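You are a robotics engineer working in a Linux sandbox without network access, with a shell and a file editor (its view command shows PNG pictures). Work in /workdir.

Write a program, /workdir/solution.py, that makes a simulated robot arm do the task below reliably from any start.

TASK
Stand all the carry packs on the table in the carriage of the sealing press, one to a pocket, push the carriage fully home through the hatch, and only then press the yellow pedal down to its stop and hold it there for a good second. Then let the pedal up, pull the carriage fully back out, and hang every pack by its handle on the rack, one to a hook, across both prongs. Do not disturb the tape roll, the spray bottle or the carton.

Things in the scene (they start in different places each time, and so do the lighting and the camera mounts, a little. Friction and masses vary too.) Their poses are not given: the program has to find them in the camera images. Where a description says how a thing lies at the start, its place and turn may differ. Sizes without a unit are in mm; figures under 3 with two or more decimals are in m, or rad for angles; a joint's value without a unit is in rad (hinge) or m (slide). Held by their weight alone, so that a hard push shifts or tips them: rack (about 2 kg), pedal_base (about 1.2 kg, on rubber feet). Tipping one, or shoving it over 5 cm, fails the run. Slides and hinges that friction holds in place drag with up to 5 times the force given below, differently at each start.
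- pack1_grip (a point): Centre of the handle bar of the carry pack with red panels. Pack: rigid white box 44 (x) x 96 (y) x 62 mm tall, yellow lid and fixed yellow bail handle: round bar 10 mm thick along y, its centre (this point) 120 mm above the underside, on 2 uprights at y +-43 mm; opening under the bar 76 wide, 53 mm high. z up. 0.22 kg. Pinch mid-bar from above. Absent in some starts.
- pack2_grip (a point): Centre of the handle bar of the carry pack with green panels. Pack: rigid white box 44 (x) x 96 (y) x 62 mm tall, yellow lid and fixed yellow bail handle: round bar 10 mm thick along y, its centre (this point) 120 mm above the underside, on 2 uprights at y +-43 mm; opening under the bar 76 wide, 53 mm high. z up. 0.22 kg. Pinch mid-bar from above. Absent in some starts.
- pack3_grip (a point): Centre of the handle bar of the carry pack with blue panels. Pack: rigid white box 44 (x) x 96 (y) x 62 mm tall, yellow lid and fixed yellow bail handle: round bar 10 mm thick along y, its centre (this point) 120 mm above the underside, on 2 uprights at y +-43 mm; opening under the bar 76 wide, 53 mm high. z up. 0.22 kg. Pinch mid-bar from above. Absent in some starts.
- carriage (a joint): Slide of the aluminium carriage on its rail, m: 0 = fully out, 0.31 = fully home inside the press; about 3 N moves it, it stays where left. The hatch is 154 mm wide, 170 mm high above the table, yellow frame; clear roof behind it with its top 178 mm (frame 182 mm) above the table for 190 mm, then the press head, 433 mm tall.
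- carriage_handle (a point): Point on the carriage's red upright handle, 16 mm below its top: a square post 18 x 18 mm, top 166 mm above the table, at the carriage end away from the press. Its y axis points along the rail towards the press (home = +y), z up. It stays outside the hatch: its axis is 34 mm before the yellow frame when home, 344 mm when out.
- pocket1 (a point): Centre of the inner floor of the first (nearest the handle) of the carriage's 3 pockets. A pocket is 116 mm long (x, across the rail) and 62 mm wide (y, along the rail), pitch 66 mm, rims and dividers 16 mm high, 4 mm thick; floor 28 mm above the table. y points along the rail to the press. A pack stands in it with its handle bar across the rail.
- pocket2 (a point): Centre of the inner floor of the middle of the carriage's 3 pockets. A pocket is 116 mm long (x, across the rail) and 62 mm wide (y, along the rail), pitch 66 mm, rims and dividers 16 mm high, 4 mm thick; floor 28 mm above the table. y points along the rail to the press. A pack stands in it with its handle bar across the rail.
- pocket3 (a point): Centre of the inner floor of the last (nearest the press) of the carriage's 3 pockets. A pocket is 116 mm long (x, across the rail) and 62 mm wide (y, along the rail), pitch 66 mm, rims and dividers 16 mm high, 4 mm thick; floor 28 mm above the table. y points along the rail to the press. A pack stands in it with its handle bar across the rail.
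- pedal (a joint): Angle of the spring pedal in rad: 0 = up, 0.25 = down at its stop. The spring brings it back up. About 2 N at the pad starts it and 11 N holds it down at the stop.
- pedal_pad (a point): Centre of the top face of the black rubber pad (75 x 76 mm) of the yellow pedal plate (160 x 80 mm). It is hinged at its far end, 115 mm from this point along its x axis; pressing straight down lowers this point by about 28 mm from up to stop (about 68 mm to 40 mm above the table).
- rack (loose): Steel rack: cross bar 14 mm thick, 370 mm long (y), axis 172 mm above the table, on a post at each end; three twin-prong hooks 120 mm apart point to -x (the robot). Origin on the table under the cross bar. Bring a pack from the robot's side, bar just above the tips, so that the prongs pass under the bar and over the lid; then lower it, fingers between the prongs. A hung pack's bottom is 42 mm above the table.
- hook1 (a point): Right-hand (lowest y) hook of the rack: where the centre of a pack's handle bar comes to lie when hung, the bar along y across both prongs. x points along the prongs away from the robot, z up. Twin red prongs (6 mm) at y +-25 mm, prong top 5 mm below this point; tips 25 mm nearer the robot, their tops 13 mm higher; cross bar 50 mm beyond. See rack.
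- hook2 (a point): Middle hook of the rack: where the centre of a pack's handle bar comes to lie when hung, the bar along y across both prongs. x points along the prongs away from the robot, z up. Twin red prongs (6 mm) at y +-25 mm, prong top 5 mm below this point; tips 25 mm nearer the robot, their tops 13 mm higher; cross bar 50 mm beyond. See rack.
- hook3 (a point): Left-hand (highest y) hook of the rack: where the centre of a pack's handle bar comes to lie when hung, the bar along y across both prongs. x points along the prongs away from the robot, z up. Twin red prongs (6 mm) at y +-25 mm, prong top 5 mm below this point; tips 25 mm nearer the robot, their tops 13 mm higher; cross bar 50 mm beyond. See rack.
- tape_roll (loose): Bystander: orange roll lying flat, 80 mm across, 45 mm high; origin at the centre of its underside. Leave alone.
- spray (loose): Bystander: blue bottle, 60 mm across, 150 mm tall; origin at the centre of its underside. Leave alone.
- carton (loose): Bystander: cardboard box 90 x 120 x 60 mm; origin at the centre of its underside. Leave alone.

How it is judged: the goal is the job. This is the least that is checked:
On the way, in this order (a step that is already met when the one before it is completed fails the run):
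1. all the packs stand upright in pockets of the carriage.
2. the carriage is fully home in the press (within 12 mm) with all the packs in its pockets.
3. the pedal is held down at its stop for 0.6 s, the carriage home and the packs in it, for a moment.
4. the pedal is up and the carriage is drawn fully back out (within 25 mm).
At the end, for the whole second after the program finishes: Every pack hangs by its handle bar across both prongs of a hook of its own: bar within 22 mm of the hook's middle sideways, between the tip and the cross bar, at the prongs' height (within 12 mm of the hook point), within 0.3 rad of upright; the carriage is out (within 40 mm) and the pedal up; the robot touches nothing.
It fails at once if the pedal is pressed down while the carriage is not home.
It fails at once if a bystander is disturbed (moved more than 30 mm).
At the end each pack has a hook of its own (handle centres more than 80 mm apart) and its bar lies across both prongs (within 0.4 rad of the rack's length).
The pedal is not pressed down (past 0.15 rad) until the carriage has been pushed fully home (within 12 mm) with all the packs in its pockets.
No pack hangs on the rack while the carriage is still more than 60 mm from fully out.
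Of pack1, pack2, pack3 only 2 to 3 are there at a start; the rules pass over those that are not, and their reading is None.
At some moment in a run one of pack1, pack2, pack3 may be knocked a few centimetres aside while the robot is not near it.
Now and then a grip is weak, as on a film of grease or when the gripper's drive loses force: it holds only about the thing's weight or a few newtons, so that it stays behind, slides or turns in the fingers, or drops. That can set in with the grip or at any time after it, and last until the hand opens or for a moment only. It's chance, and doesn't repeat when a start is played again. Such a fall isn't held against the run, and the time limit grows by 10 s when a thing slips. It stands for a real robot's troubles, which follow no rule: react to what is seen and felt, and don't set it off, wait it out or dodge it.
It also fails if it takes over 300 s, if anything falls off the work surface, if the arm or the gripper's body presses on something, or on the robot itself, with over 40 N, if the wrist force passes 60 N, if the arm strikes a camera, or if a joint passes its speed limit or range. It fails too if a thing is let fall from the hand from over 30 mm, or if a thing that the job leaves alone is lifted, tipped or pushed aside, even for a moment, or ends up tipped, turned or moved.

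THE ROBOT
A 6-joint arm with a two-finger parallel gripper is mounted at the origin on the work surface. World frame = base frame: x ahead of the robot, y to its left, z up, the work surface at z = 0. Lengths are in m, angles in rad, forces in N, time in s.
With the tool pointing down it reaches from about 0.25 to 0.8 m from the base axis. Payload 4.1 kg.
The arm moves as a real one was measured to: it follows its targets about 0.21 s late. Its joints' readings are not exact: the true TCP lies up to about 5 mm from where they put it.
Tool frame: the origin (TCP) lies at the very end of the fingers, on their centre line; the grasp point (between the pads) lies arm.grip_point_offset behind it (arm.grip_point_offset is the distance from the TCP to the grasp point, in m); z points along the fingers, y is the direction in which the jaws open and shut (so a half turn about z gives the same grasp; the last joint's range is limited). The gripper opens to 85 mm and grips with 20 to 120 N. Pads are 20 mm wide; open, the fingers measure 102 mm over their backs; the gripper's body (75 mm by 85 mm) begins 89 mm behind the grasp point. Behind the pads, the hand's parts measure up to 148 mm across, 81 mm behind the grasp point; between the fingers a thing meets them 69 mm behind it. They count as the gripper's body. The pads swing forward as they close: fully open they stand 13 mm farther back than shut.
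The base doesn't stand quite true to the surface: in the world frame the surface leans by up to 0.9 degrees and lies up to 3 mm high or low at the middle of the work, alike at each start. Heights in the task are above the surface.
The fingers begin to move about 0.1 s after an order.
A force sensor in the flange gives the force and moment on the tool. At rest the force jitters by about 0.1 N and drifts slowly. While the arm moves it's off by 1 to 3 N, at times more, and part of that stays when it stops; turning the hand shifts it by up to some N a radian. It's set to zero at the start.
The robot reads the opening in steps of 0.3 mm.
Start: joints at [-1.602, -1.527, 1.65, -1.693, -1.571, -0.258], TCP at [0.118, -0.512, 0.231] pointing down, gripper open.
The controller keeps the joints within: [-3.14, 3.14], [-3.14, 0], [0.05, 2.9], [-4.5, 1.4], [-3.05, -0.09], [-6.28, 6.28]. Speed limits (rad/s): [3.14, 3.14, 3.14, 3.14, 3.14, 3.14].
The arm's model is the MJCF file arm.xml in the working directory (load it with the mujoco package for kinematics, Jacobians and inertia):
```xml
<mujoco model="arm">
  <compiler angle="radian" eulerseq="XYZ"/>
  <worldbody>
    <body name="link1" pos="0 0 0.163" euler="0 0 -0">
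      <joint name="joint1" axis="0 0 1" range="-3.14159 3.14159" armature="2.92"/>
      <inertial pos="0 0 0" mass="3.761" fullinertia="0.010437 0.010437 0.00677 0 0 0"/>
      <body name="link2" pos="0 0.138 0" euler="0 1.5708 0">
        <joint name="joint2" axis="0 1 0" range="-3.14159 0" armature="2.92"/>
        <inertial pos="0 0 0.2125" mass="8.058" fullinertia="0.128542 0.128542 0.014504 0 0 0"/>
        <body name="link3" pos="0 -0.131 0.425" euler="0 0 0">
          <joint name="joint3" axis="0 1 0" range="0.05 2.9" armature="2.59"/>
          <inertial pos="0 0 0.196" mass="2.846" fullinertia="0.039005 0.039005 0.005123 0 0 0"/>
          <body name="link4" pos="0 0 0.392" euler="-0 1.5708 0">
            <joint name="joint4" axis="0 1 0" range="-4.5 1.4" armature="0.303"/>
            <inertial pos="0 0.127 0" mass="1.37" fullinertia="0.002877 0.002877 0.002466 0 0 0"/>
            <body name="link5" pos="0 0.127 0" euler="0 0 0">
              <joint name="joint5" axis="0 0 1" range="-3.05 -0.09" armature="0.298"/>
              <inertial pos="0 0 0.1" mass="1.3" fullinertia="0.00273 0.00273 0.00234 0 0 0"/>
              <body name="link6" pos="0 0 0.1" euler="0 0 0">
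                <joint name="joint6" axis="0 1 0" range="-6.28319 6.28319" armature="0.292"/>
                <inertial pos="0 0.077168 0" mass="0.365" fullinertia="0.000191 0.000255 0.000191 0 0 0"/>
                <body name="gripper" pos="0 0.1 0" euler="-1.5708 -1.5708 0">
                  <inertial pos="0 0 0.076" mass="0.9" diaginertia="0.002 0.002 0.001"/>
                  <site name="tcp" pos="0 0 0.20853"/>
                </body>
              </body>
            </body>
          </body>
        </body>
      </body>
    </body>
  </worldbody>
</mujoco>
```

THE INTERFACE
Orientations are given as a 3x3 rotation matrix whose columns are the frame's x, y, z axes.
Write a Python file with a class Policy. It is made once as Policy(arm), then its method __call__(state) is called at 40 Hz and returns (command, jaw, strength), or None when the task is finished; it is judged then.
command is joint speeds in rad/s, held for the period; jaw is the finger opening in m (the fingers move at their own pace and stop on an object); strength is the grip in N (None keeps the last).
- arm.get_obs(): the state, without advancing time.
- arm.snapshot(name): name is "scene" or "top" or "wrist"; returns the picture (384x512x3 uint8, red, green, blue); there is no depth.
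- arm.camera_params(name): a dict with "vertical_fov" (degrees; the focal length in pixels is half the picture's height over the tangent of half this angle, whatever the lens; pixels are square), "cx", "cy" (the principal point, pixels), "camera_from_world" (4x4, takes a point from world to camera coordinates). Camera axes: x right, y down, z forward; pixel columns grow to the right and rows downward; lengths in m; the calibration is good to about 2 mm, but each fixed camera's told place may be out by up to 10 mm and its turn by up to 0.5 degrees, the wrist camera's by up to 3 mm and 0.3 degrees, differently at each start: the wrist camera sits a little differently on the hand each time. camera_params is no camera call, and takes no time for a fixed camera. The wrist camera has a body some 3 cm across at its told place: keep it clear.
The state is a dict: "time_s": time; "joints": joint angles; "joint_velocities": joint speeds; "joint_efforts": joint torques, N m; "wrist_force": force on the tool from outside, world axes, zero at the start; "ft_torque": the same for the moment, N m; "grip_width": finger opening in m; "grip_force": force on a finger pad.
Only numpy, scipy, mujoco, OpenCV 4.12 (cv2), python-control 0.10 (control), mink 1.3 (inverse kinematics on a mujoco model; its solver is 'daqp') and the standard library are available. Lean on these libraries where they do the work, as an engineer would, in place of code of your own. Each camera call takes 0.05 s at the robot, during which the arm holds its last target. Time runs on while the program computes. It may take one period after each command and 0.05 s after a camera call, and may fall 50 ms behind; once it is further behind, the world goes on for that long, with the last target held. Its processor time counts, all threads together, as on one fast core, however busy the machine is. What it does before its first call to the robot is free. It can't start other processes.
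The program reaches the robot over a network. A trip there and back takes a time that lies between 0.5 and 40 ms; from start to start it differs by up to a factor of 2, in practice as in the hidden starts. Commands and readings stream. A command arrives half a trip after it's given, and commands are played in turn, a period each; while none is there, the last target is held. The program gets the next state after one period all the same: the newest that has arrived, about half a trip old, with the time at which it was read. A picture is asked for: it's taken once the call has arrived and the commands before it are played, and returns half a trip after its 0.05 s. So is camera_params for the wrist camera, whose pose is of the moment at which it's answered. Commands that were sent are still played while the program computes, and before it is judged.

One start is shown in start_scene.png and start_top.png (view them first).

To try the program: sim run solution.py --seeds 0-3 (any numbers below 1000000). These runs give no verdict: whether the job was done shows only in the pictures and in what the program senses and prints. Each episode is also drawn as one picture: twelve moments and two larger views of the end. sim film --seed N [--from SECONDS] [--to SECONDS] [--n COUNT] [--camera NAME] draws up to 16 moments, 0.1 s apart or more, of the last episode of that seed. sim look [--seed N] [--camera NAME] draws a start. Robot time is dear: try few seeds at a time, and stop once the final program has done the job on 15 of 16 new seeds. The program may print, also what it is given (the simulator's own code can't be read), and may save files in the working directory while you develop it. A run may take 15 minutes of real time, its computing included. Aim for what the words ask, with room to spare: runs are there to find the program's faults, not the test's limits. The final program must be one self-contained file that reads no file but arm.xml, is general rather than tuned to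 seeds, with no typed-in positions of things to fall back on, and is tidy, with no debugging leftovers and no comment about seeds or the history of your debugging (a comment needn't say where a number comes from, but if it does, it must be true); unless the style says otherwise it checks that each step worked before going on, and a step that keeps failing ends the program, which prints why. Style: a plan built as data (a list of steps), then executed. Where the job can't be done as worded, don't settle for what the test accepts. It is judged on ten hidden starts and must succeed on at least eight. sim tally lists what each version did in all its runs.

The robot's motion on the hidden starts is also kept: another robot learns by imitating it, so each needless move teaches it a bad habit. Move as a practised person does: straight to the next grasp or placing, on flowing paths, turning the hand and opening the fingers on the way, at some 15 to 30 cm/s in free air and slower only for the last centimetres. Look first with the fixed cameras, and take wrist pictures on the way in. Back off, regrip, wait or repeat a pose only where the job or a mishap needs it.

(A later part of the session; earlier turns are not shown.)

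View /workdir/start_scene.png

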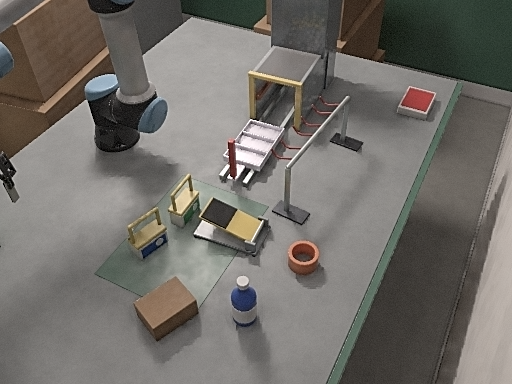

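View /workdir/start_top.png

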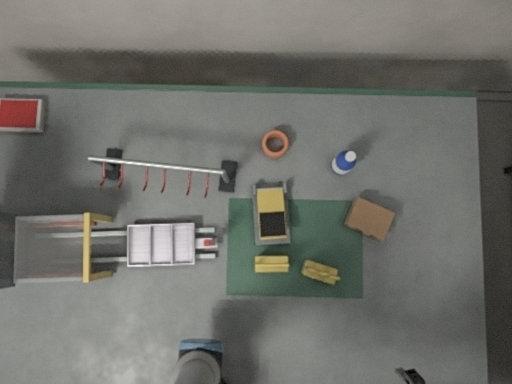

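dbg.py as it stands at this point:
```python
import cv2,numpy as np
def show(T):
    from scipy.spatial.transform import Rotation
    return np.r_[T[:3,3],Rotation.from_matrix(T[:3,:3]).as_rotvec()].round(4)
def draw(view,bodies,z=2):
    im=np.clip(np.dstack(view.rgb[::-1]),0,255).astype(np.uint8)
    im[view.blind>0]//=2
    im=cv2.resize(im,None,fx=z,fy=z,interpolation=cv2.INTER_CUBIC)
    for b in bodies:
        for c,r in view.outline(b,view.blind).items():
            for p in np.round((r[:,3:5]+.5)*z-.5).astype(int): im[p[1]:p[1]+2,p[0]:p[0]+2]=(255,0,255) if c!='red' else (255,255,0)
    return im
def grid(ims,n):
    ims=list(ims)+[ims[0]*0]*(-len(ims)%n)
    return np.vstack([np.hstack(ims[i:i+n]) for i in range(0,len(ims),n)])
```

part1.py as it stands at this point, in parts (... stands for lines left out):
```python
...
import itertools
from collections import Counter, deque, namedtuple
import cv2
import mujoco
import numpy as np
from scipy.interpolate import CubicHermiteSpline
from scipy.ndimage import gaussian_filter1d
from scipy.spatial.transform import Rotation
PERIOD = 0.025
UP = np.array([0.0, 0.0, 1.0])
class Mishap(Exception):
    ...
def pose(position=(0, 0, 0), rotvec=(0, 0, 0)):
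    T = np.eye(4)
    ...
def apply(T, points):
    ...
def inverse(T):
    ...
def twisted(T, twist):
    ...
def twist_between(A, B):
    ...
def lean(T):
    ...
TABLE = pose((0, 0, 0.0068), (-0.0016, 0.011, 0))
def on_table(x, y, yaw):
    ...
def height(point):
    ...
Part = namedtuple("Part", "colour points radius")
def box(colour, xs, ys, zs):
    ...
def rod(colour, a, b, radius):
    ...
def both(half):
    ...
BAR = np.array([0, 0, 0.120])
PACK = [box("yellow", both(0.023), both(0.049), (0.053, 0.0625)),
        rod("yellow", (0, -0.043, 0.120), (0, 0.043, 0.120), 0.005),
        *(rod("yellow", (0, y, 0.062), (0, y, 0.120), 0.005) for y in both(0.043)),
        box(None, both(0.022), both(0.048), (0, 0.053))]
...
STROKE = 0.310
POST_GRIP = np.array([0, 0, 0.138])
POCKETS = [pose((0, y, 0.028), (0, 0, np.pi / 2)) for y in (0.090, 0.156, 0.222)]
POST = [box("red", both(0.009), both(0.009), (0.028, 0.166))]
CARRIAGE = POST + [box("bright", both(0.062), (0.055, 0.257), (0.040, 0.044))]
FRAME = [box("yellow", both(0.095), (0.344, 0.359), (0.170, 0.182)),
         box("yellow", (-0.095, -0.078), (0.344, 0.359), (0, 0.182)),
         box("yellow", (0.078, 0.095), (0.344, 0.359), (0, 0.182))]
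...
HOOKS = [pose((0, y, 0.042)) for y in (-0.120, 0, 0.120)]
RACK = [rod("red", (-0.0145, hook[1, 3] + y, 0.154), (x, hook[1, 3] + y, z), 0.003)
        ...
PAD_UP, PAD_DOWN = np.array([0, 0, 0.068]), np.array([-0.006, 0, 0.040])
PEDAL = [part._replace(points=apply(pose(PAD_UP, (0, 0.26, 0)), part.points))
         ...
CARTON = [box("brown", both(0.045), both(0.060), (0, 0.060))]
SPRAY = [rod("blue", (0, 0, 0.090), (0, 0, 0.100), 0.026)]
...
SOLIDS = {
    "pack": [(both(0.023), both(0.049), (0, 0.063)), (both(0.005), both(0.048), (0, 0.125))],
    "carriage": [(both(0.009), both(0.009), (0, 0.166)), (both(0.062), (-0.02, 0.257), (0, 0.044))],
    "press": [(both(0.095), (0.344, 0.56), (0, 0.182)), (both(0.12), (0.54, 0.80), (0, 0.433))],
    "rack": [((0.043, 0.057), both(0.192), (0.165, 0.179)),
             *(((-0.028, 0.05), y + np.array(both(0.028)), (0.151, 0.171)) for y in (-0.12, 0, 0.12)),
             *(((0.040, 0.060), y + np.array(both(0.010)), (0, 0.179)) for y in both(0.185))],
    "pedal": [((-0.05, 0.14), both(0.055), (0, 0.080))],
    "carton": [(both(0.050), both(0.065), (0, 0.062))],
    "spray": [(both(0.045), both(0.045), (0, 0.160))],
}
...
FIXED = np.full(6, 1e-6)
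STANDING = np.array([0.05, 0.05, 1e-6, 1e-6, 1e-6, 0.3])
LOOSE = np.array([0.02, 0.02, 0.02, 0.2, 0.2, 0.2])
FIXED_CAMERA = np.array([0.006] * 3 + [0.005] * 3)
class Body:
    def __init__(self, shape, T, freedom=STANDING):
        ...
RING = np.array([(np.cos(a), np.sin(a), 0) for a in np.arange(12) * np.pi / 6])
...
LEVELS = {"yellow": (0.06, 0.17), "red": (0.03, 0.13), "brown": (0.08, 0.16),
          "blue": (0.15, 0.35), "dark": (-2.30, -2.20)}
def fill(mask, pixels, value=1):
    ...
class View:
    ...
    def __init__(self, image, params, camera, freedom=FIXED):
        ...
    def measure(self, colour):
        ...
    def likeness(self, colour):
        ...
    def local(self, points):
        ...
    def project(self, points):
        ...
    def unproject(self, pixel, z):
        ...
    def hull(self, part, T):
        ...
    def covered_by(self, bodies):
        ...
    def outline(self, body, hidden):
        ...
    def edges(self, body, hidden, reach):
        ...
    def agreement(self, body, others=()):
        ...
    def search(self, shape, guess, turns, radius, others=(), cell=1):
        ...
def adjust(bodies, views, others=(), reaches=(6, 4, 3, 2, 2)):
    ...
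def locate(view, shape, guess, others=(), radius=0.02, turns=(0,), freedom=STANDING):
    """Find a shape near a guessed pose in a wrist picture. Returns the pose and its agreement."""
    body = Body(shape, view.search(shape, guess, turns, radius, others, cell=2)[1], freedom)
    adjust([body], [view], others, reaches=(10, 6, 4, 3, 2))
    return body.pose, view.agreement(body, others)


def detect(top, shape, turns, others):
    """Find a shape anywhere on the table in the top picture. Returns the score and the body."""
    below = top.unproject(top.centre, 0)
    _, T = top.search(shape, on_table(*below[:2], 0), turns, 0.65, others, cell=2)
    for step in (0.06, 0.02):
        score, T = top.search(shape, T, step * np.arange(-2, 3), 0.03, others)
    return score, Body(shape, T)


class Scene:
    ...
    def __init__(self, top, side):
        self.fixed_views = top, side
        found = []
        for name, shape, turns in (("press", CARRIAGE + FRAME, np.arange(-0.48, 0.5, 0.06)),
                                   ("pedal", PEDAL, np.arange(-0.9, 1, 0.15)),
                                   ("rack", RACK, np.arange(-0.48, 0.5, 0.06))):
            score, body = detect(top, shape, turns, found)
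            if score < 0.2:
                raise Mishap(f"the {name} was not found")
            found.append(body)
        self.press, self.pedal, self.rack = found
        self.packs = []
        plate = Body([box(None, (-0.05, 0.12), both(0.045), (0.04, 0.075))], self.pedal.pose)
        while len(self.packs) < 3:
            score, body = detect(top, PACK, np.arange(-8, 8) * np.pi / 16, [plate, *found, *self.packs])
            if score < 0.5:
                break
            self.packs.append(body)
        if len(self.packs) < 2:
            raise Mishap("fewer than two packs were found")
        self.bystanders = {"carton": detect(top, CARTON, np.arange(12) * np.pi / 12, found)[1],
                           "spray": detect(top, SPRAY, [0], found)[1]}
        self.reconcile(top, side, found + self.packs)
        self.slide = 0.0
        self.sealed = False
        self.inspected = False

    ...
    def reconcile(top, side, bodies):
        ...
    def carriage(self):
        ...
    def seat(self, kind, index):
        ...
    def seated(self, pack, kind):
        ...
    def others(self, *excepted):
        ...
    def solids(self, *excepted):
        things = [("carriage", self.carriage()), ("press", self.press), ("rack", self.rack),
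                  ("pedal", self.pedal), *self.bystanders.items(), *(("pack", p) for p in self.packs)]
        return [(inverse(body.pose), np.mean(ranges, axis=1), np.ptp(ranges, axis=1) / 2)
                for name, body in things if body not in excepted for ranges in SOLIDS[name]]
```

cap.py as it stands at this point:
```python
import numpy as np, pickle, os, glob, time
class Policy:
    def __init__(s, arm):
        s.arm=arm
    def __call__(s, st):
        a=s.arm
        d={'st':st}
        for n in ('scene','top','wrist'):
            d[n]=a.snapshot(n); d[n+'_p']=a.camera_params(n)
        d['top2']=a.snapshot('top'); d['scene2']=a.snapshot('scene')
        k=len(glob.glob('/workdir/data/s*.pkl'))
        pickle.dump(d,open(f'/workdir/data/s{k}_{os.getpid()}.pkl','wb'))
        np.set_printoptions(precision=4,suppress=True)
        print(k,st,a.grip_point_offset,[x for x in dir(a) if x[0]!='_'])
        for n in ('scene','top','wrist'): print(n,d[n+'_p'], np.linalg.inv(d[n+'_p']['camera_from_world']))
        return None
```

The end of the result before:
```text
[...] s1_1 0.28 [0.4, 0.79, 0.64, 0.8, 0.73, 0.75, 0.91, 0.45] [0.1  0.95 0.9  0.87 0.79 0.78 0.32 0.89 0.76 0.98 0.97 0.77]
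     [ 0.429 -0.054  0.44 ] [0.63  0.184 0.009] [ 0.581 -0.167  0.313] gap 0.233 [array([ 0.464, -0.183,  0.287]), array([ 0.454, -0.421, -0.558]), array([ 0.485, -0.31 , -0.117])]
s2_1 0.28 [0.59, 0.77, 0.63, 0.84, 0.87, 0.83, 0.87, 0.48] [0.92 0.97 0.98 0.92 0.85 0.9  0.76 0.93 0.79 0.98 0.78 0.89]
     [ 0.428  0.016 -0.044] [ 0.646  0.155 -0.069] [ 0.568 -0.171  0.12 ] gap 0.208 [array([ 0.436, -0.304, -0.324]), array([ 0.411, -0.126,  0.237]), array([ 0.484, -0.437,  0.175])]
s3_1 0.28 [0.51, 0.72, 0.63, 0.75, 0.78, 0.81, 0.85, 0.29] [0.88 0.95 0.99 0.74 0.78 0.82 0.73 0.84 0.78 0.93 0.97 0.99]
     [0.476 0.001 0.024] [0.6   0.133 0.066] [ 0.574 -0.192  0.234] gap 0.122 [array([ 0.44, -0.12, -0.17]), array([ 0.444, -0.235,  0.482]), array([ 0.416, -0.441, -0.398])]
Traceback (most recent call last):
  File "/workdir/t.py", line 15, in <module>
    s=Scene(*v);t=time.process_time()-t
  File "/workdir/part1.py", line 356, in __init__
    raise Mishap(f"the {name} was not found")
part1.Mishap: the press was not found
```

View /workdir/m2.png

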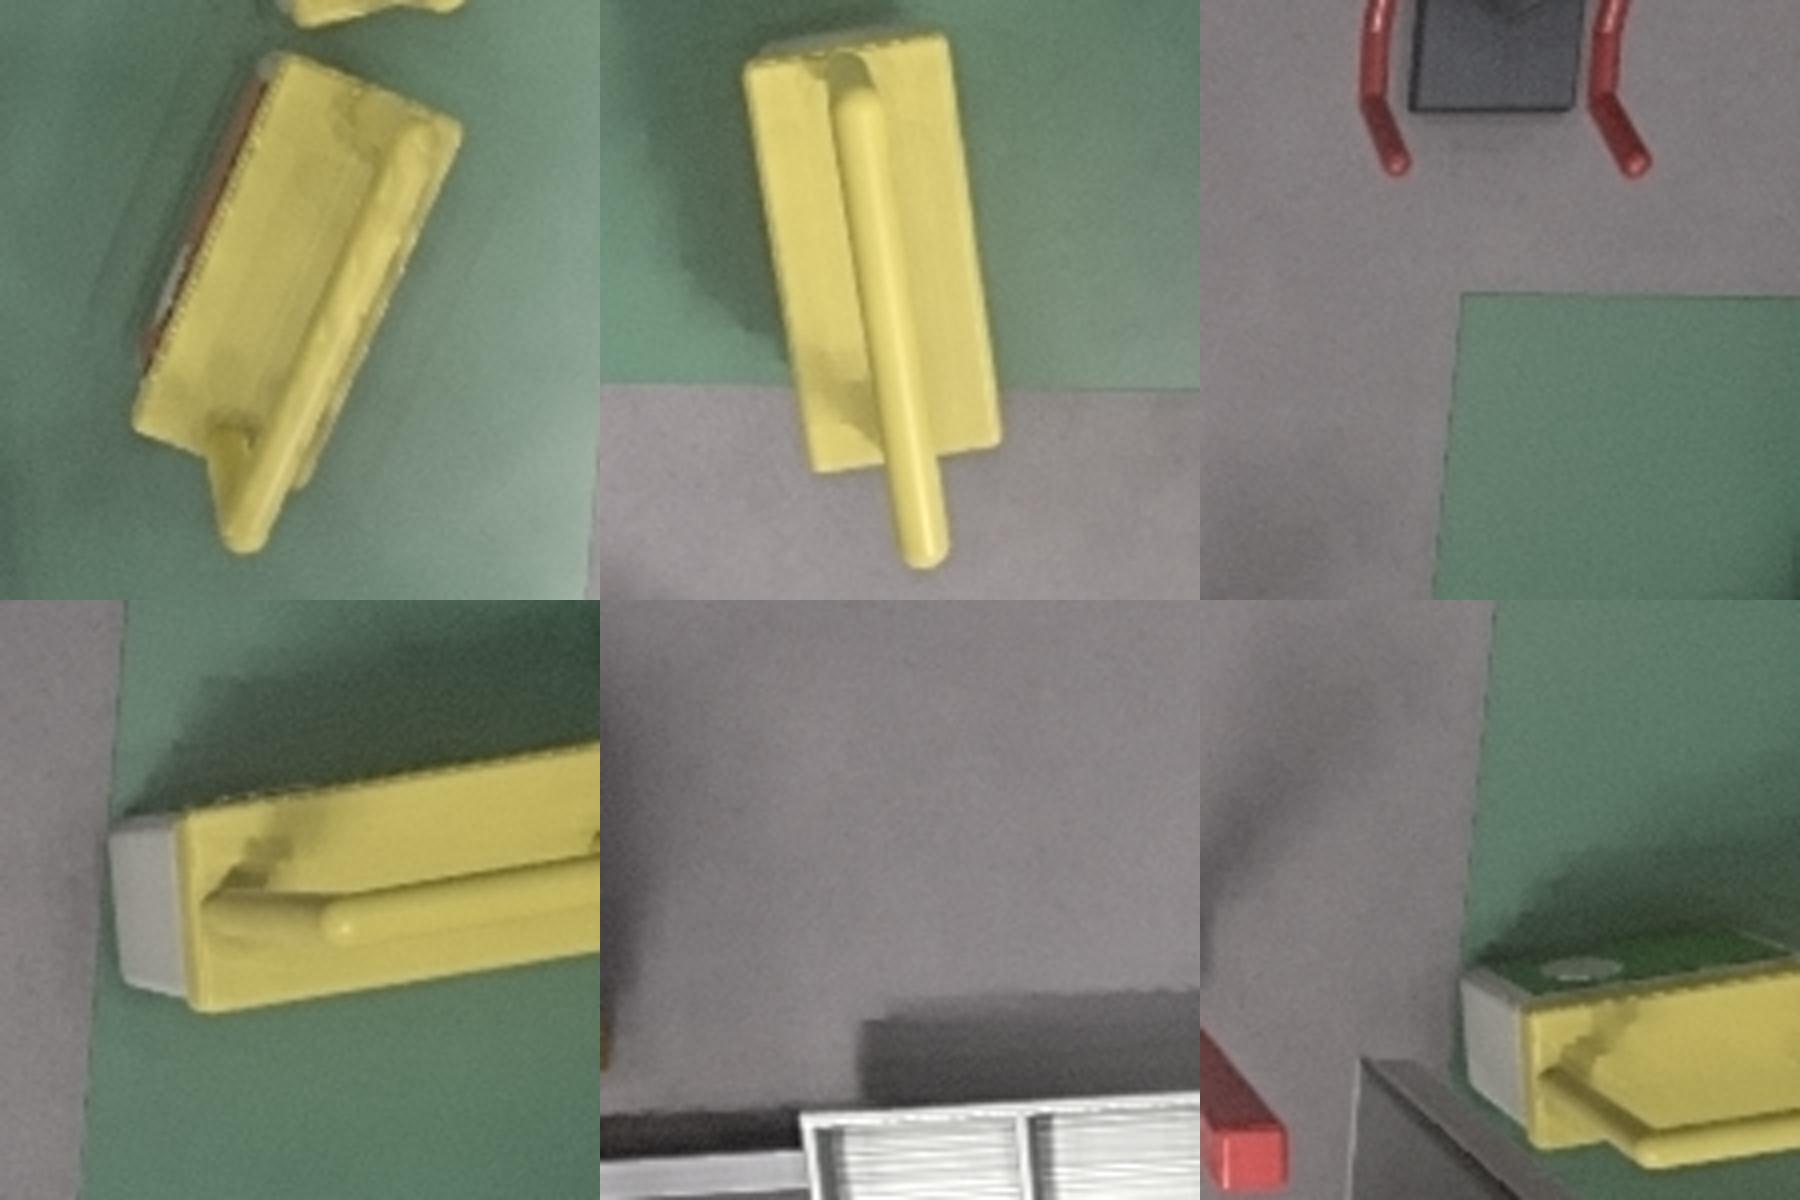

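```bash
cd /workdir; python - <<'E'
s=open('part1.py').read()
a=s.index("        found = []\n        for name, shape, turns");b=s.index("        self.bystanders =")
s=s[:a]+'''        self.pedal = detect(top, "pedal", PEDAL, np.arange(-0.9, 1, 0.15))
        self.rack = detect(top, "rack", RACK, np.arange(-0.48, 0.5, 0.06))
        taken = [Body([box(None, (-0.05, 0.12), both(0.045), (0.04, 0.075))], self.pedal.pose)]
        self.packs = []
        while len(self.packs) < 3:
            pack = detect(top, "pack", PACK, np.arange(-8, 8) * np.pi / 16, taken + self.packs,
                          least=0.6, needed=len(self.packs) < 2)
            if pack is None:
                break
            self.packs.append(pack)
        frame = detect(top, "hatch", FRAME, np.arange(-0.5, 0.55, 0.1), taken + self.packs)
        post = top.search(POST, frame.pose, [0], 0.07, [self.rack])[1][:3, 3]
        rail = apply(frame.pose, (0, 0.35, 0)) - post
        self.press = Body(CARRIAGE + FRAME, on_table(*post[:2], np.arctan2(-rail[0], rail[1])))
        self.rail_len=np.linalg.norm(rail)
        found = [self.press, self.pedal, self.rack]
'''+s[s.index("        self.reconcile(top"):].replace("        self.reconcile(top",'''        self.bystanders = {"carton": detect(top, "carton", CARTON, np.arange(12) * np.pi / 12, found, needed=False),
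                           "spray": detect(top, "spray", SPRAY, [0], found, needed=False)}
        self.reconcile(top''',1).replace("if body not in excepted for ranges","if body and body not in excepted for ranges")
s=s.replace('''def detect(top, shape, turns, others):
    """Find a shape anywhere on the table in the top picture. Returns the score and the body."""''','''def detect(top, name, shape, turns, others=(), least=0.25, needed=True):
    """Find a shape anywhere on the table in the top picture."""''').replace('''    return score, Body(shape, T)
''','''    SC.append(round(score,2))
    if score < least and needed:
        raise Mishap(f"the {name} was not found")
    return Body(shape, T) if score >= least else None
SC=[]
''')
open('part1.py','w').write(s)
E
sim run cap.py --seeds 14-49 | grep -E "^seed|time_s" | cut -c1-9 | paste - - | tr -s ' \t\n' ' '
cat > t.py <<'E'
import pickle,glob,time
import part1 as P
from part1 import *
from dbg import *
cv2.setNumThreads(1)
np.set_printoptions(precision=3,suppress=True,linewidth=170)
A=[];B=[];G=[]
for f in sorted(glob.glob('data/s*.pkl')):
    d=pickle.load(open(f,'rb'));P.SC.clear()
    v=[View(d[n],d[n+'_p'],inverse(d[n+'_p']['camera_from_world']),FIXED_CAMERA) for n in('top','scene')]
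    try:s=Scene(*v)
    except Mishap as e:print(f,e,P.SC);continue
    bs=[s.press,s.pedal,s.rack,*s.packs]
    ag=np.array([[w.agreement(b,[o for o in bs if o is not b]) for b in bs] for w in v])
    h=apply(inverse(s.press.pose)@s.rack.pose,[(0,y,0) for y in(-.12,.12)])
    print(f[5:9],P.SC,ag[:,0].round(2),ag[:,1:].min().round(2),round(s.rail_len,3),h[0,:2],h[1,:2],show(s.press.pose)[[0,1,5]])
    A.append(draw(v[0],bs+[b for b in s.bystanders.values() if b])[200:650,:850]);B.append(draw(v[1],bs+[b for b in s.bystanders.values() if b])[60:700,200:800])
cv2.imwrite('m.png',grid(A[:8],2));cv2.imwrite('m2.png',grid(B[:9],3))
E
python t.py
```

View /workdir/m2.png

```text
seed 14: 15 {' seed 15: 16 {' seed 16: 17 {' seed 17: 14 {' seed 18: 19 {' seed 19: 21 {' seed 20: 18 {' seed 21: 20 {' seed 22: 24 {' seed 23: 22 {' seed 24: 23 {' seed 25: 25 {' seed 26: 28 {' seed 27: 26 {' seed 28: 27 {' seed 29: 29 {' seed 30: 32 {' seed 31: 30 {' seed 32: 31 {' seed 33: 33 {' seed 34: 34 {' seed 35: 36 {' seed 36: 35 {' seed 37: 37 {' seed 38: 39 {' seed 39: 38 {' seed 40: 40 {' seed 41: 41 {' seed 42: 43 {' seed 43: 42 {' seed 44: 44 {' seed 45: 45 {' seed 46: 46 {' seed 47: 47 {' seed 48: 48 {' seed 49: 49 {' s0_1 [0.78, 0.64, 0.86, 0.79, 0.82, 0.71, 0.91, 0.42] [0.73 0.77] 0.82 0.338 [ 0.215 -0.059] [0.228 0.18 ] [0.418 0.065 0.065]
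s10_ [0.74, 0.54, 0.84, 0.78, 0.74, 0.59, 0.88, 0.38] [0.54 0.58] 0.76 0.328 [0.185 0.106] [0.175 0.346] [ 0.439 -0.039 -0.053]
s11_ [0.79, 0.72, 0.83, 0.74, 0.78, 0.57, 0.9, 0.34] [0.66 0.6 ] 0.8 0.335 [0.231 0.012] [0.2  0.25] [ 0.438 -0.002 -0.045]
s12_ [0.75, 0.67, 0.86, 0.68, 0.73, 0.37, 0.88, 0.49] [0.8  0.77] 0.79 0.343 [0.202 0.13 ] [0.159 0.366] [ 0.444 -0.086 -0.078]
data/s13_3186.pkl the hatch was not found [0.76, 0.55, 0.86, 0.83, 0.84, 0.14]
s14_ [0.73, 0.62, 0.79, 0.71, 0.77, 0.26, 0.87, 0.34] [0.67 0.72] 0.76 0.342 [0.229 0.015] [0.208 0.254] [ 0.432 -0.064 -0.025]
s15_ [0.75, 0.64, 0.79, 0.69, 0.68, 0.54, 0.88, 0.37] [0.46 0.55] 0.69 0.323 [0.167 0.064] [0.186 0.304] [ 0.487 -0.052  0.081]
s16_ [0.6, 0.69, 0.83, 0.82, 0.37, 0.62, 0.84, 0.28] [0.54 0.53] 0.82 0.328 [ 0.23  -0.042] [0.219 0.197] [ 0.434  0.05  -0.056]
s17_ [0.77, 0.69, 0.84, 0.83, 0.82, 0.52, 0.9, 0.39] [0.46 0.52] 0.84 0.321 [0.161 0.008] [0.178 0.247] [ 0.475 -0.034 -0.003]
s18_ [0.79, 0.67, 0.8, 0.76, 0.77, 0.7, 0.84, 0.36] [0.61 0.66] 0.73 0.336 [ 0.213 -0.01 ] [0.203 0.23 ] [0.42  0.024 0.01 ]
s19_ [0.79, 0.66, 0.85, 0.78, 0.82, 0.63, 0.87, 0.5] [0.45 0.46] 0.81 0.309 [0.178 0.018] [0.164 0.257] [ 0.469  0.059 -0.049]
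s1_1 [0.79, 0.64, 0.8, 0.73, 0.75, 0.51, 0.91, 0.45] [0.51 0.38] 0.74 0.315 [0.195 0.131] [0.172 0.37 ] [ 0.426 -0.053 -0.085]
s20_ [0.57, 0.54, 0.8, 0.82, 0.8, 0.32, 0.91, 0.27] [0.46 0.45] 0.75 0.329 [ 0.152 -0.074] [0.117 0.164] [ 0.477  0.051 -0.05 ]
s21_ [0.73, 0.66, 0.8, 0.8, 0.31, 0.44, 0.85, 0.29] [0.63 0.72] 0.74 0.334 [0.199 0.125] [0.188 0.364] [ 0.439 -0.047 -0.062]
s22_ [0.49, 0.69, 0.8, 0.81, 0.8, 0.53, 0.88, 0.35] [0.52 0.58] 0.68 0.322 [ 0.232 -0.027] [0.211 0.212] [ 0.441 -0.025 -0.044]
s23_ [0.7, 0.69, 0.86, 0.77, 0.76, 0.36, 0.92, 0.38] [0.53 0.45] 0.7 0.327 [0.167 0.02 ] [0.154 0.259] [0.465 0.011 0.017]
s24_ [0.74, 0.7, 0.77, 0.7, 0.28, 0.48, 0.9, 0.41] [0.59 0.68] 0.54 0.33 [ 0.155 -0.042] [0.182 0.197] [0.493 0.024 0.032]
data/s25_11078.pkl the pack was not found [0.28, 0.67, 0.81, 0.34]
s26_ [0.31, 0.71, 0.76, 0.79, 0.24, 0.54, 0.9, 0.31] [0.5  0.39] 0.31 0.309 [ 0.204 -0.038] [0.208 0.202] [ 0.455  0.007 -0.01 ]
s27_ [0.75, 0.69, 0.78, 0.73, 0.32, 0.52, 0.9, 0.27] [0.89 0.79] 0.7 0.346 [0.141 0.052] [0.119 0.291] [ 0.491 -0.001 -0.068]
s28_ [0.7, 0.6, 0.87, 0.87, 0.33, 0.35, 0.89, 0.3] [0.49 0.3 ] 0.72 0.315 [ 0.114 -0.037] [0.117 0.203] [0.49  0.009 0.032]
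s29_ [0.72, 0.7, 0.7, 0.76, 0.29, 0.33, 0.89, 0.35] [0.81 0.79] 0.58 0.342 [0.204 0.064] [0.215 0.303] [ 0.439 -0.039 -0.032]
s2_1 [0.77, 0.63, 0.84, 0.87, 0.83, 0.54, 0.87, 0.48] [0.93 0.77] 0.78 0.344 [0.208 0.028] [0.214 0.268] [ 0.428  0.016 -0.044]
s30_ [0.8, 0.67, 0.76, 0.82, 0.4, 0.69, 0.9, 0.49] [0.48 0.49] 0.78 0.321 [0.189 0.055] [0.165 0.294] [ 0.485 -0.035  0.009]
data/s31_12827.pkl the hatch was not found [0.78, 0.68, 0.81, 0.8, 0.31, 0.18]
s32_ [0.78, 0.69, 0.85, 0.81, 0.88, 0.44, 0.89, 0.34] [0.55 0.48] 0.82 0.316 [ 0.222 -0.041] [0.231 0.199] [0.427 0.015 0.039]
s33_ [0.8, 0.67, 0.85, 0.8, 0.34, 0.64, 0.91, 0.46] [0.52 0.55] 0.73 0.324 [0.144 0.029] [0.148 0.269] [ 0.468 -0.015 -0.037]
s34_ [0.59, 0.68, 0.8, 0.66, 0.72, 0.64, 0.86, 0.18] [0.58 0.58] 0.69 0.329 [0.136 0.027] [0.141 0.267] [ 0.491 -0.042  0.037]
s35_ [0.33, 0.72, 0.79, 0.69, 0.25, 0.4, 0.85, 0.26] [0.54 0.56] 0.41 0.322 [ 0.218 -0.027] [0.229 0.213] [ 0.427 -0.012  0.004]
s36_ [0.49, 0.63, 0.75, 0.72, 0.65, 0.4, 0.89, 0.38] [0.91 0.73] 0.66 0.35 [0.247 0.018] [0.247 0.258] [ 0.427 -0.049  0.068]
data/s37_13706.pkl the hatch was not found [0.78, 0.7, 0.81, 0.83, 0.29, 0.24]
s38_ [0.71, 0.71, 0.82, 0.73, 0.29, 0.38, 0.9, 0.32] [0.52 0.48] 0.72 0.324 [0.186 0.073] [0.157 0.312] [ 0.447 -0.052 -0.016]
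s39_ [0.61, 0.67, 0.78, 0.73, 0.72, 0.45, 0.87, 0.17] [0.39 0.45] 0.66 0.312 [0.181 0.083] [0.189 0.323] [ 0.462 -0.04   0.041]
s3_1 [0.72, 0.63, 0.75, 0.78, 0.81, 0.36, 0.85, 0.29] [0.87 0.73] 0.74 0.347 [0.132 0.009] [0.122 0.249] [0.476 0.001 0.024]
data/s40_14579.pkl the hatch was not found [0.68, 0.63, 0.81, 0.8, 0.83, 0.15]
s41_ [0.51, 0.68, 0.77, 0.77, 0.27, 0.56, 0.87, 0.18] [0.54 0.51] 0.85 0.316 [ 0.164 -0.049] [0.185 0.19 ] [0.478 0.072 0.065]
s42_ [0.79, 0.67, 0.88, 0.88, 0.83, 0.64, 0.9, 0.48] [0.6  0.64] 0.75 0.327 [0.188 0.048] [0.205 0.287] [0.438 0.007 0.064]
s43_ [0.45, 0.58, 0.79, 0.73, 0.69, 0.42, 0.87, 0.17] [0.84 0.77] 0.68 0.344 [ 0.153 -0.039] [0.178 0.199] [ 0.472 -0.013  0.031]
s44_ [0.75, 0.63, 0.79, 0.79, 0.3, 0.48, 0.91, 0.31] [0.84 0.75] 0.71 0.341 [0.189 0.038] [0.2   0.277] [ 0.441 -0.03   0.09 ]
s45_ [0.78, 0.69, 0.79, 0.82, 0.3, 0.48, 0.92, 0.41] [0.47 0.6 ] 0.76 0.324 [ 0.167 -0.039] [0.184 0.2  ] [0.47  0.023 0.061]
s46_ [0.77, 0.61, 0.88, 0.86, 0.34, 0.56, 0.83, 0.47] [0.51 0.34] 0.77 0.312 [ 0.137 -0.019] [0.137 0.221] [0.475 0.017 0.033]
s47_ [0.76, 0.68, 0.78, 0.81, 0.77, 0.47, 0.89, 0.34] [0.55 0.35] 0.77 0.312 [ 0.201 -0.027] [0.185 0.212] [ 0.45   0.074 -0.054]
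s48_ [0.76, 0.73, 0.87, 0.75, 0.73, 0.31, 0.9, 0.38] [0.54 0.49] 0.63 0.318 [ 0.18  -0.021] [0.17  0.219] [ 0.471 -0.002  0.036]
s49_ [0.64, 0.67, 0.82, 0.82, 0.81, 0.39, 0.9, 0.27] [0.56 0.46] 0.74 0.321 [0.124 0.009] [0.128 0.249] [0.479 0.011 0.029]
data/s4_1597.pkl the hatch was not found [0.75, 0.62, 0.8, 0.69, 0.77, 0.24]
s5_1 [0.77, 0.65, 0.68, 0.71, 0.23, 0.47, 0.89, 0.38] [0.51 0.38] 0.73 0.32 [ 0.151 -0.006] [0.116 0.232] [ 0.479 -0.024 -0.067]
s6_2 [0.67, 0.61, 0.84, 0.86, 0.33, 0.48, 0.87, 0.33] [0.48 0.36] 0.81 0.307 [ 0.173 -0.043] [0.158 0.196] [ 0.48   0.054 -0.005]
s7_2 [0.63, 0.69, 0.84, 0.8, 0.81, 0.56, 0.85, 0.36] [0.61 0.77] 0.68 0.335 [0.225 0.004] [0.198 0.243] [ 0.435  0.01  -0.038]
s8_2 [0.79, 0.68, 0.85, 0.79, 0.8, 0.65, 0.91, 0.34] [0.47 0.45] 0.79 0.313 [ 0.219 -0.024] [0.252 0.214] [0.438 0.016 0.064]
s9_2 [0.72, 0.67, 0.83, 0.71, 0.77, 0.29, 0.9, 0.44] [0.46 0.47] 0.72 0.319 [0.133 0.035] [0.167 0.272] [ 0.473 -0.032  0.057]
```

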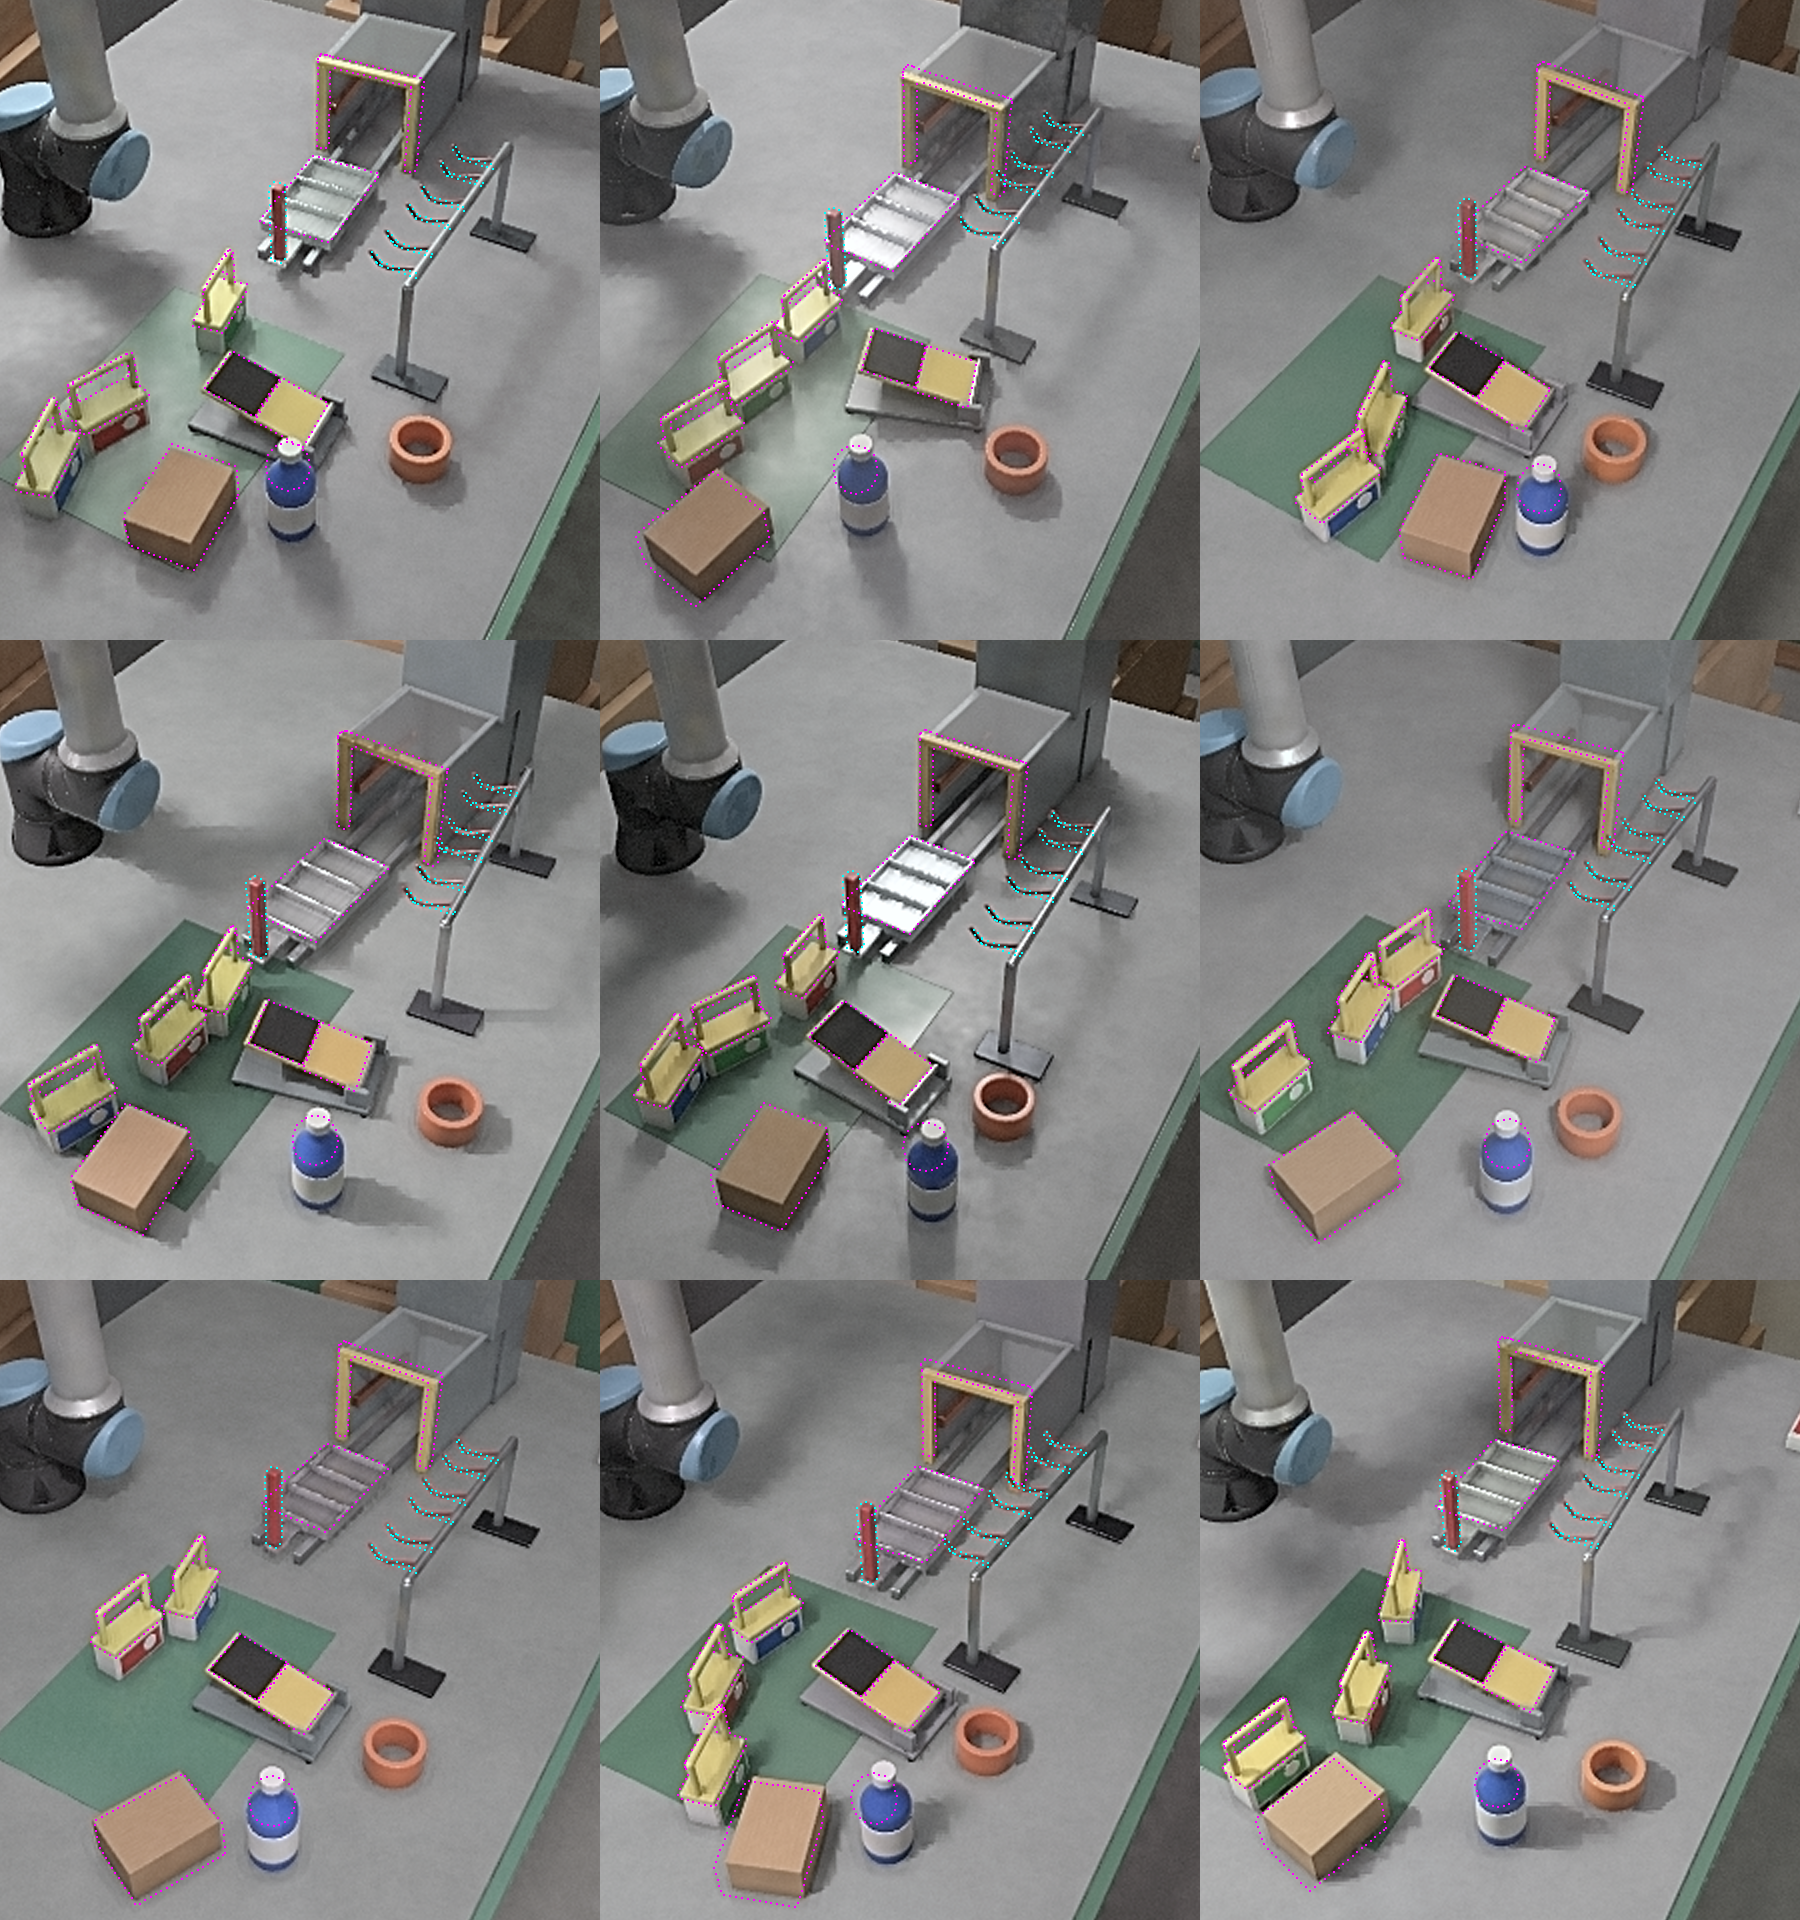

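```bash
cd /workdir; cat > t2.py <<'E'
import pickle,glob,time
import part1 as P
from part1 import *
from dbg import *
np.set_printoptions(precision=2,suppress=True,linewidth=170)
ims=[]
for f in sorted(glob.glob('data/s*.pkl')):
    d=pickle.load(open(f,'rb'))
    v=[View(d[n],d[n+'_p'],inverse(d[n+'_p']['camera_from_world']),FIXED_CAMERA) for n in('top','scene')]
    if f[5:8] in('s13','s25','s26','s31','s35','s37','s40','s4_','s43'):ims.append(cv2.resize(np.dstack(v[0].rgb[::-1]).clip(0,255).astype(np.uint8)[100:320,:420],None,fx=1.5,fy=1.5))
    try:s=Scene(*v)
    except Mishap as e:continue
    def c(b,p):
        u=np.round(v[0].project(apply(b.pose,p))).astype(int);return np.array([x[u[1],u[0]] for x in v[0].rgb]).round().astype(int)
    print(f[5:8],c(s.packs[0],BAR),c(s.pedal,(.075,0,.045)),c(s.pedal,PAD_UP),c(s.bystanders['carton'],(0,0,.06)),np.median(v[0].rgb[1][100:]).round())
cv2.imwrite('m.png',grid(ims,3))
E
python t2.py
```

View /workdir/m.png

```text
s0_ [184 178 107] [178 164 104] [42 42 41] [148 120  95] 115.0
s10 [182 176 110] [177 158  99] [55 54 51] [128 105  84] 113.0
s11 [168 156  97] [169 143  87] [41 39 40] [149 119  98] 108.0
s12 [127 119  66] [175 144  94] [48 46 48] [155 125 101] 125.0
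s14 [168 152  98] [162 138  93] [47 47 43] [125 106  84] 112.0
s15 [158 142  89] [175 150 101] [53 53 53] [142 120  98] 108.0
s16 [168 158 103] [175 152  99] [57 58 56] [148 123 105] 106.0
s17 [172 159 101] [172 145  93] [41 39 40] [158 128 102] 112.0
s18 [191 177 114] [182 162 106] [41 41 40] [158 136 111] 114.0
s19 [149 137  87] [188 164 102] [47 45 45] [144 116  95] 119.0
s1_ [179 165 104] [178 154  93] [43 42 41] [151 118  93] 111.0
s20 [172 153 102] [183 159 121] [53 52 50] [135 111  91] 110.0
s21 [170 146  95] [162 137  88] [54 53 52] [147 121  97] 109.0
s22 [174 157 105] [193 172 136] [53 51 51] [145 117  94] 104.0
s23 [176 162 102] [163 140  86] [52 52 48] [146 115  90] 105.0
s24 [159 142  83] [192 161 106] [44 43 42] [138 114  89] 104.0
s26 [193 184 120] [176 166  99] [58 75 63] [148 119  93] 103.0
s27 [162 137  88] [180 151 100] [38 38 38] [162 135 107] 105.0
s28 [192 188 124] [169 137  87] [52 52 50] [150 124 100] 120.0
s29 [148 137  76] [172 142  90] [35 34 32] [133 111  86] 107.0
s2_ [174 157  98] [171 154  94] [48 48 46] [147 123  95] 109.0
s30 [193 173 109] [190 169 107] [50 50 48] [153 125  98] 121.0
s32 [172 159 101] [162 134  84] [41 40 39] [149 123  97] 110.0
s33 [189 177 118] [179 157  98] [44 44 44] [160 130 106] 112.0
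s34 [171 159 105] [174 155 100] [58 58 55] [155 133 107] 107.0
s35 [152 139  82] [169 157 103] [58 70 61] [149 121  98] 104.0
s36 [186 168 115] [172 143  93] [60 58 55] [120  97  78] 120.0
s38 [162 141  90] [180 147  95] [42 42 41] [152 127 106] 106.0
s39 [175 162 103] [182 155 104] [58 57 54] [148 122  97] 105.0
s3_ [164 142  87] [173 142  90] [49 49 47] [123 101  79] 106.0
s41 [160 148  94] [183 164 129] [50 49 46] [134 114  92] 107.0
s42 [173 159 102] [181 160 103] [52 50 51] [156 127 102] 111.0
s43 [164 147  99] [193 167 129] [56 55 52] [135 111  91] 107.0
s44 [177 161 102] [180 153  94] [38 37 36] [149 118  94] 109.0
s45 [135 116  72] [157 131  83] [34 33 30] [134 108  84] 118.0
s46 [141 131  79] [137 117  73] [37 37 34] [142 119  91] 122.0
s47 [179 158 102] [172 144  90] [48 48 47] [152 127  98] 110.0
s48 [147 136  82] [157 132  83] [45 45 44] [139 114  90] 108.0
s49 [159 140  84] [188 156 101] [56 54 51] [134 110  89] 103.0
s5_ [167 146  95] [174 144  89] [44 43 42] [132 107  85] 124.0
s6_ [178 162 107] [174 146  95] [53 52 50] [139 116  94] 123.0
s7_ [166 154  93] [185 166 123] [56 56 54] [127 107  82] 108.0
s8_ [210 195 128] [179 153  94] [45 44 43] [160 128 100] 119.0
s9_ [182 162 108] [170 144  98] [45 45 45] [146 121  98] 111.0
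```

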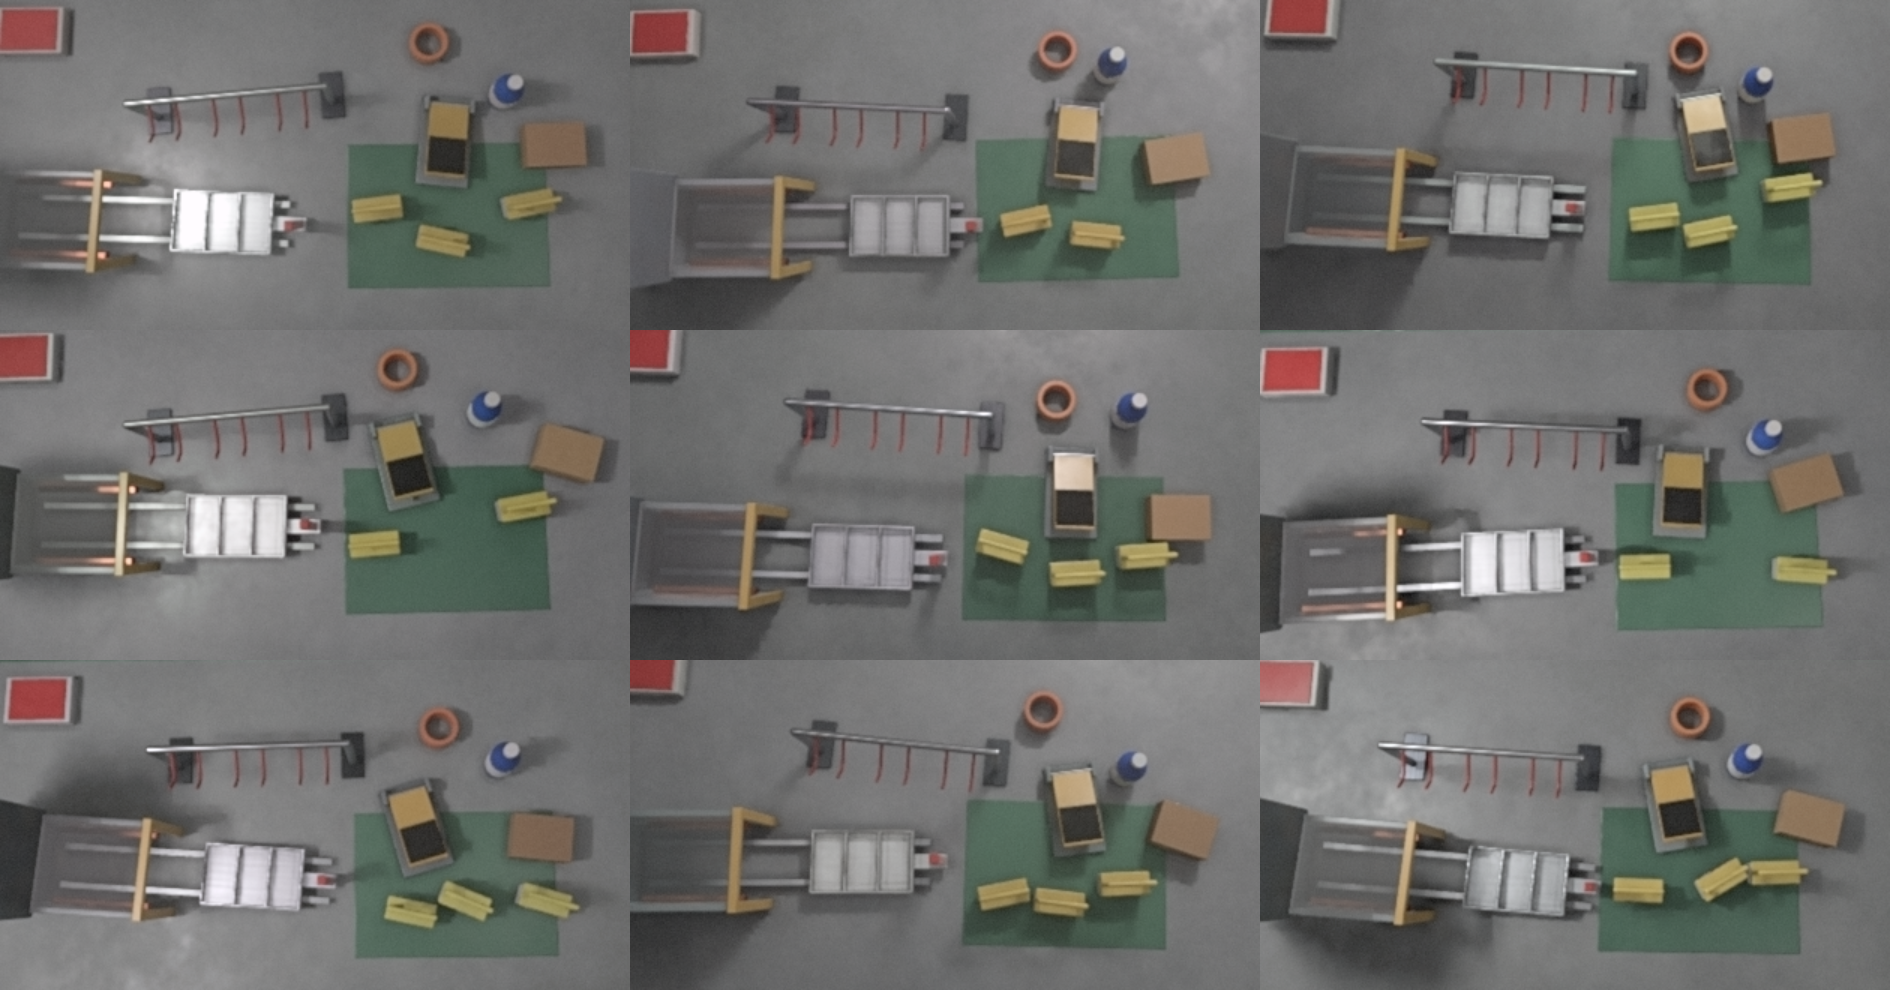

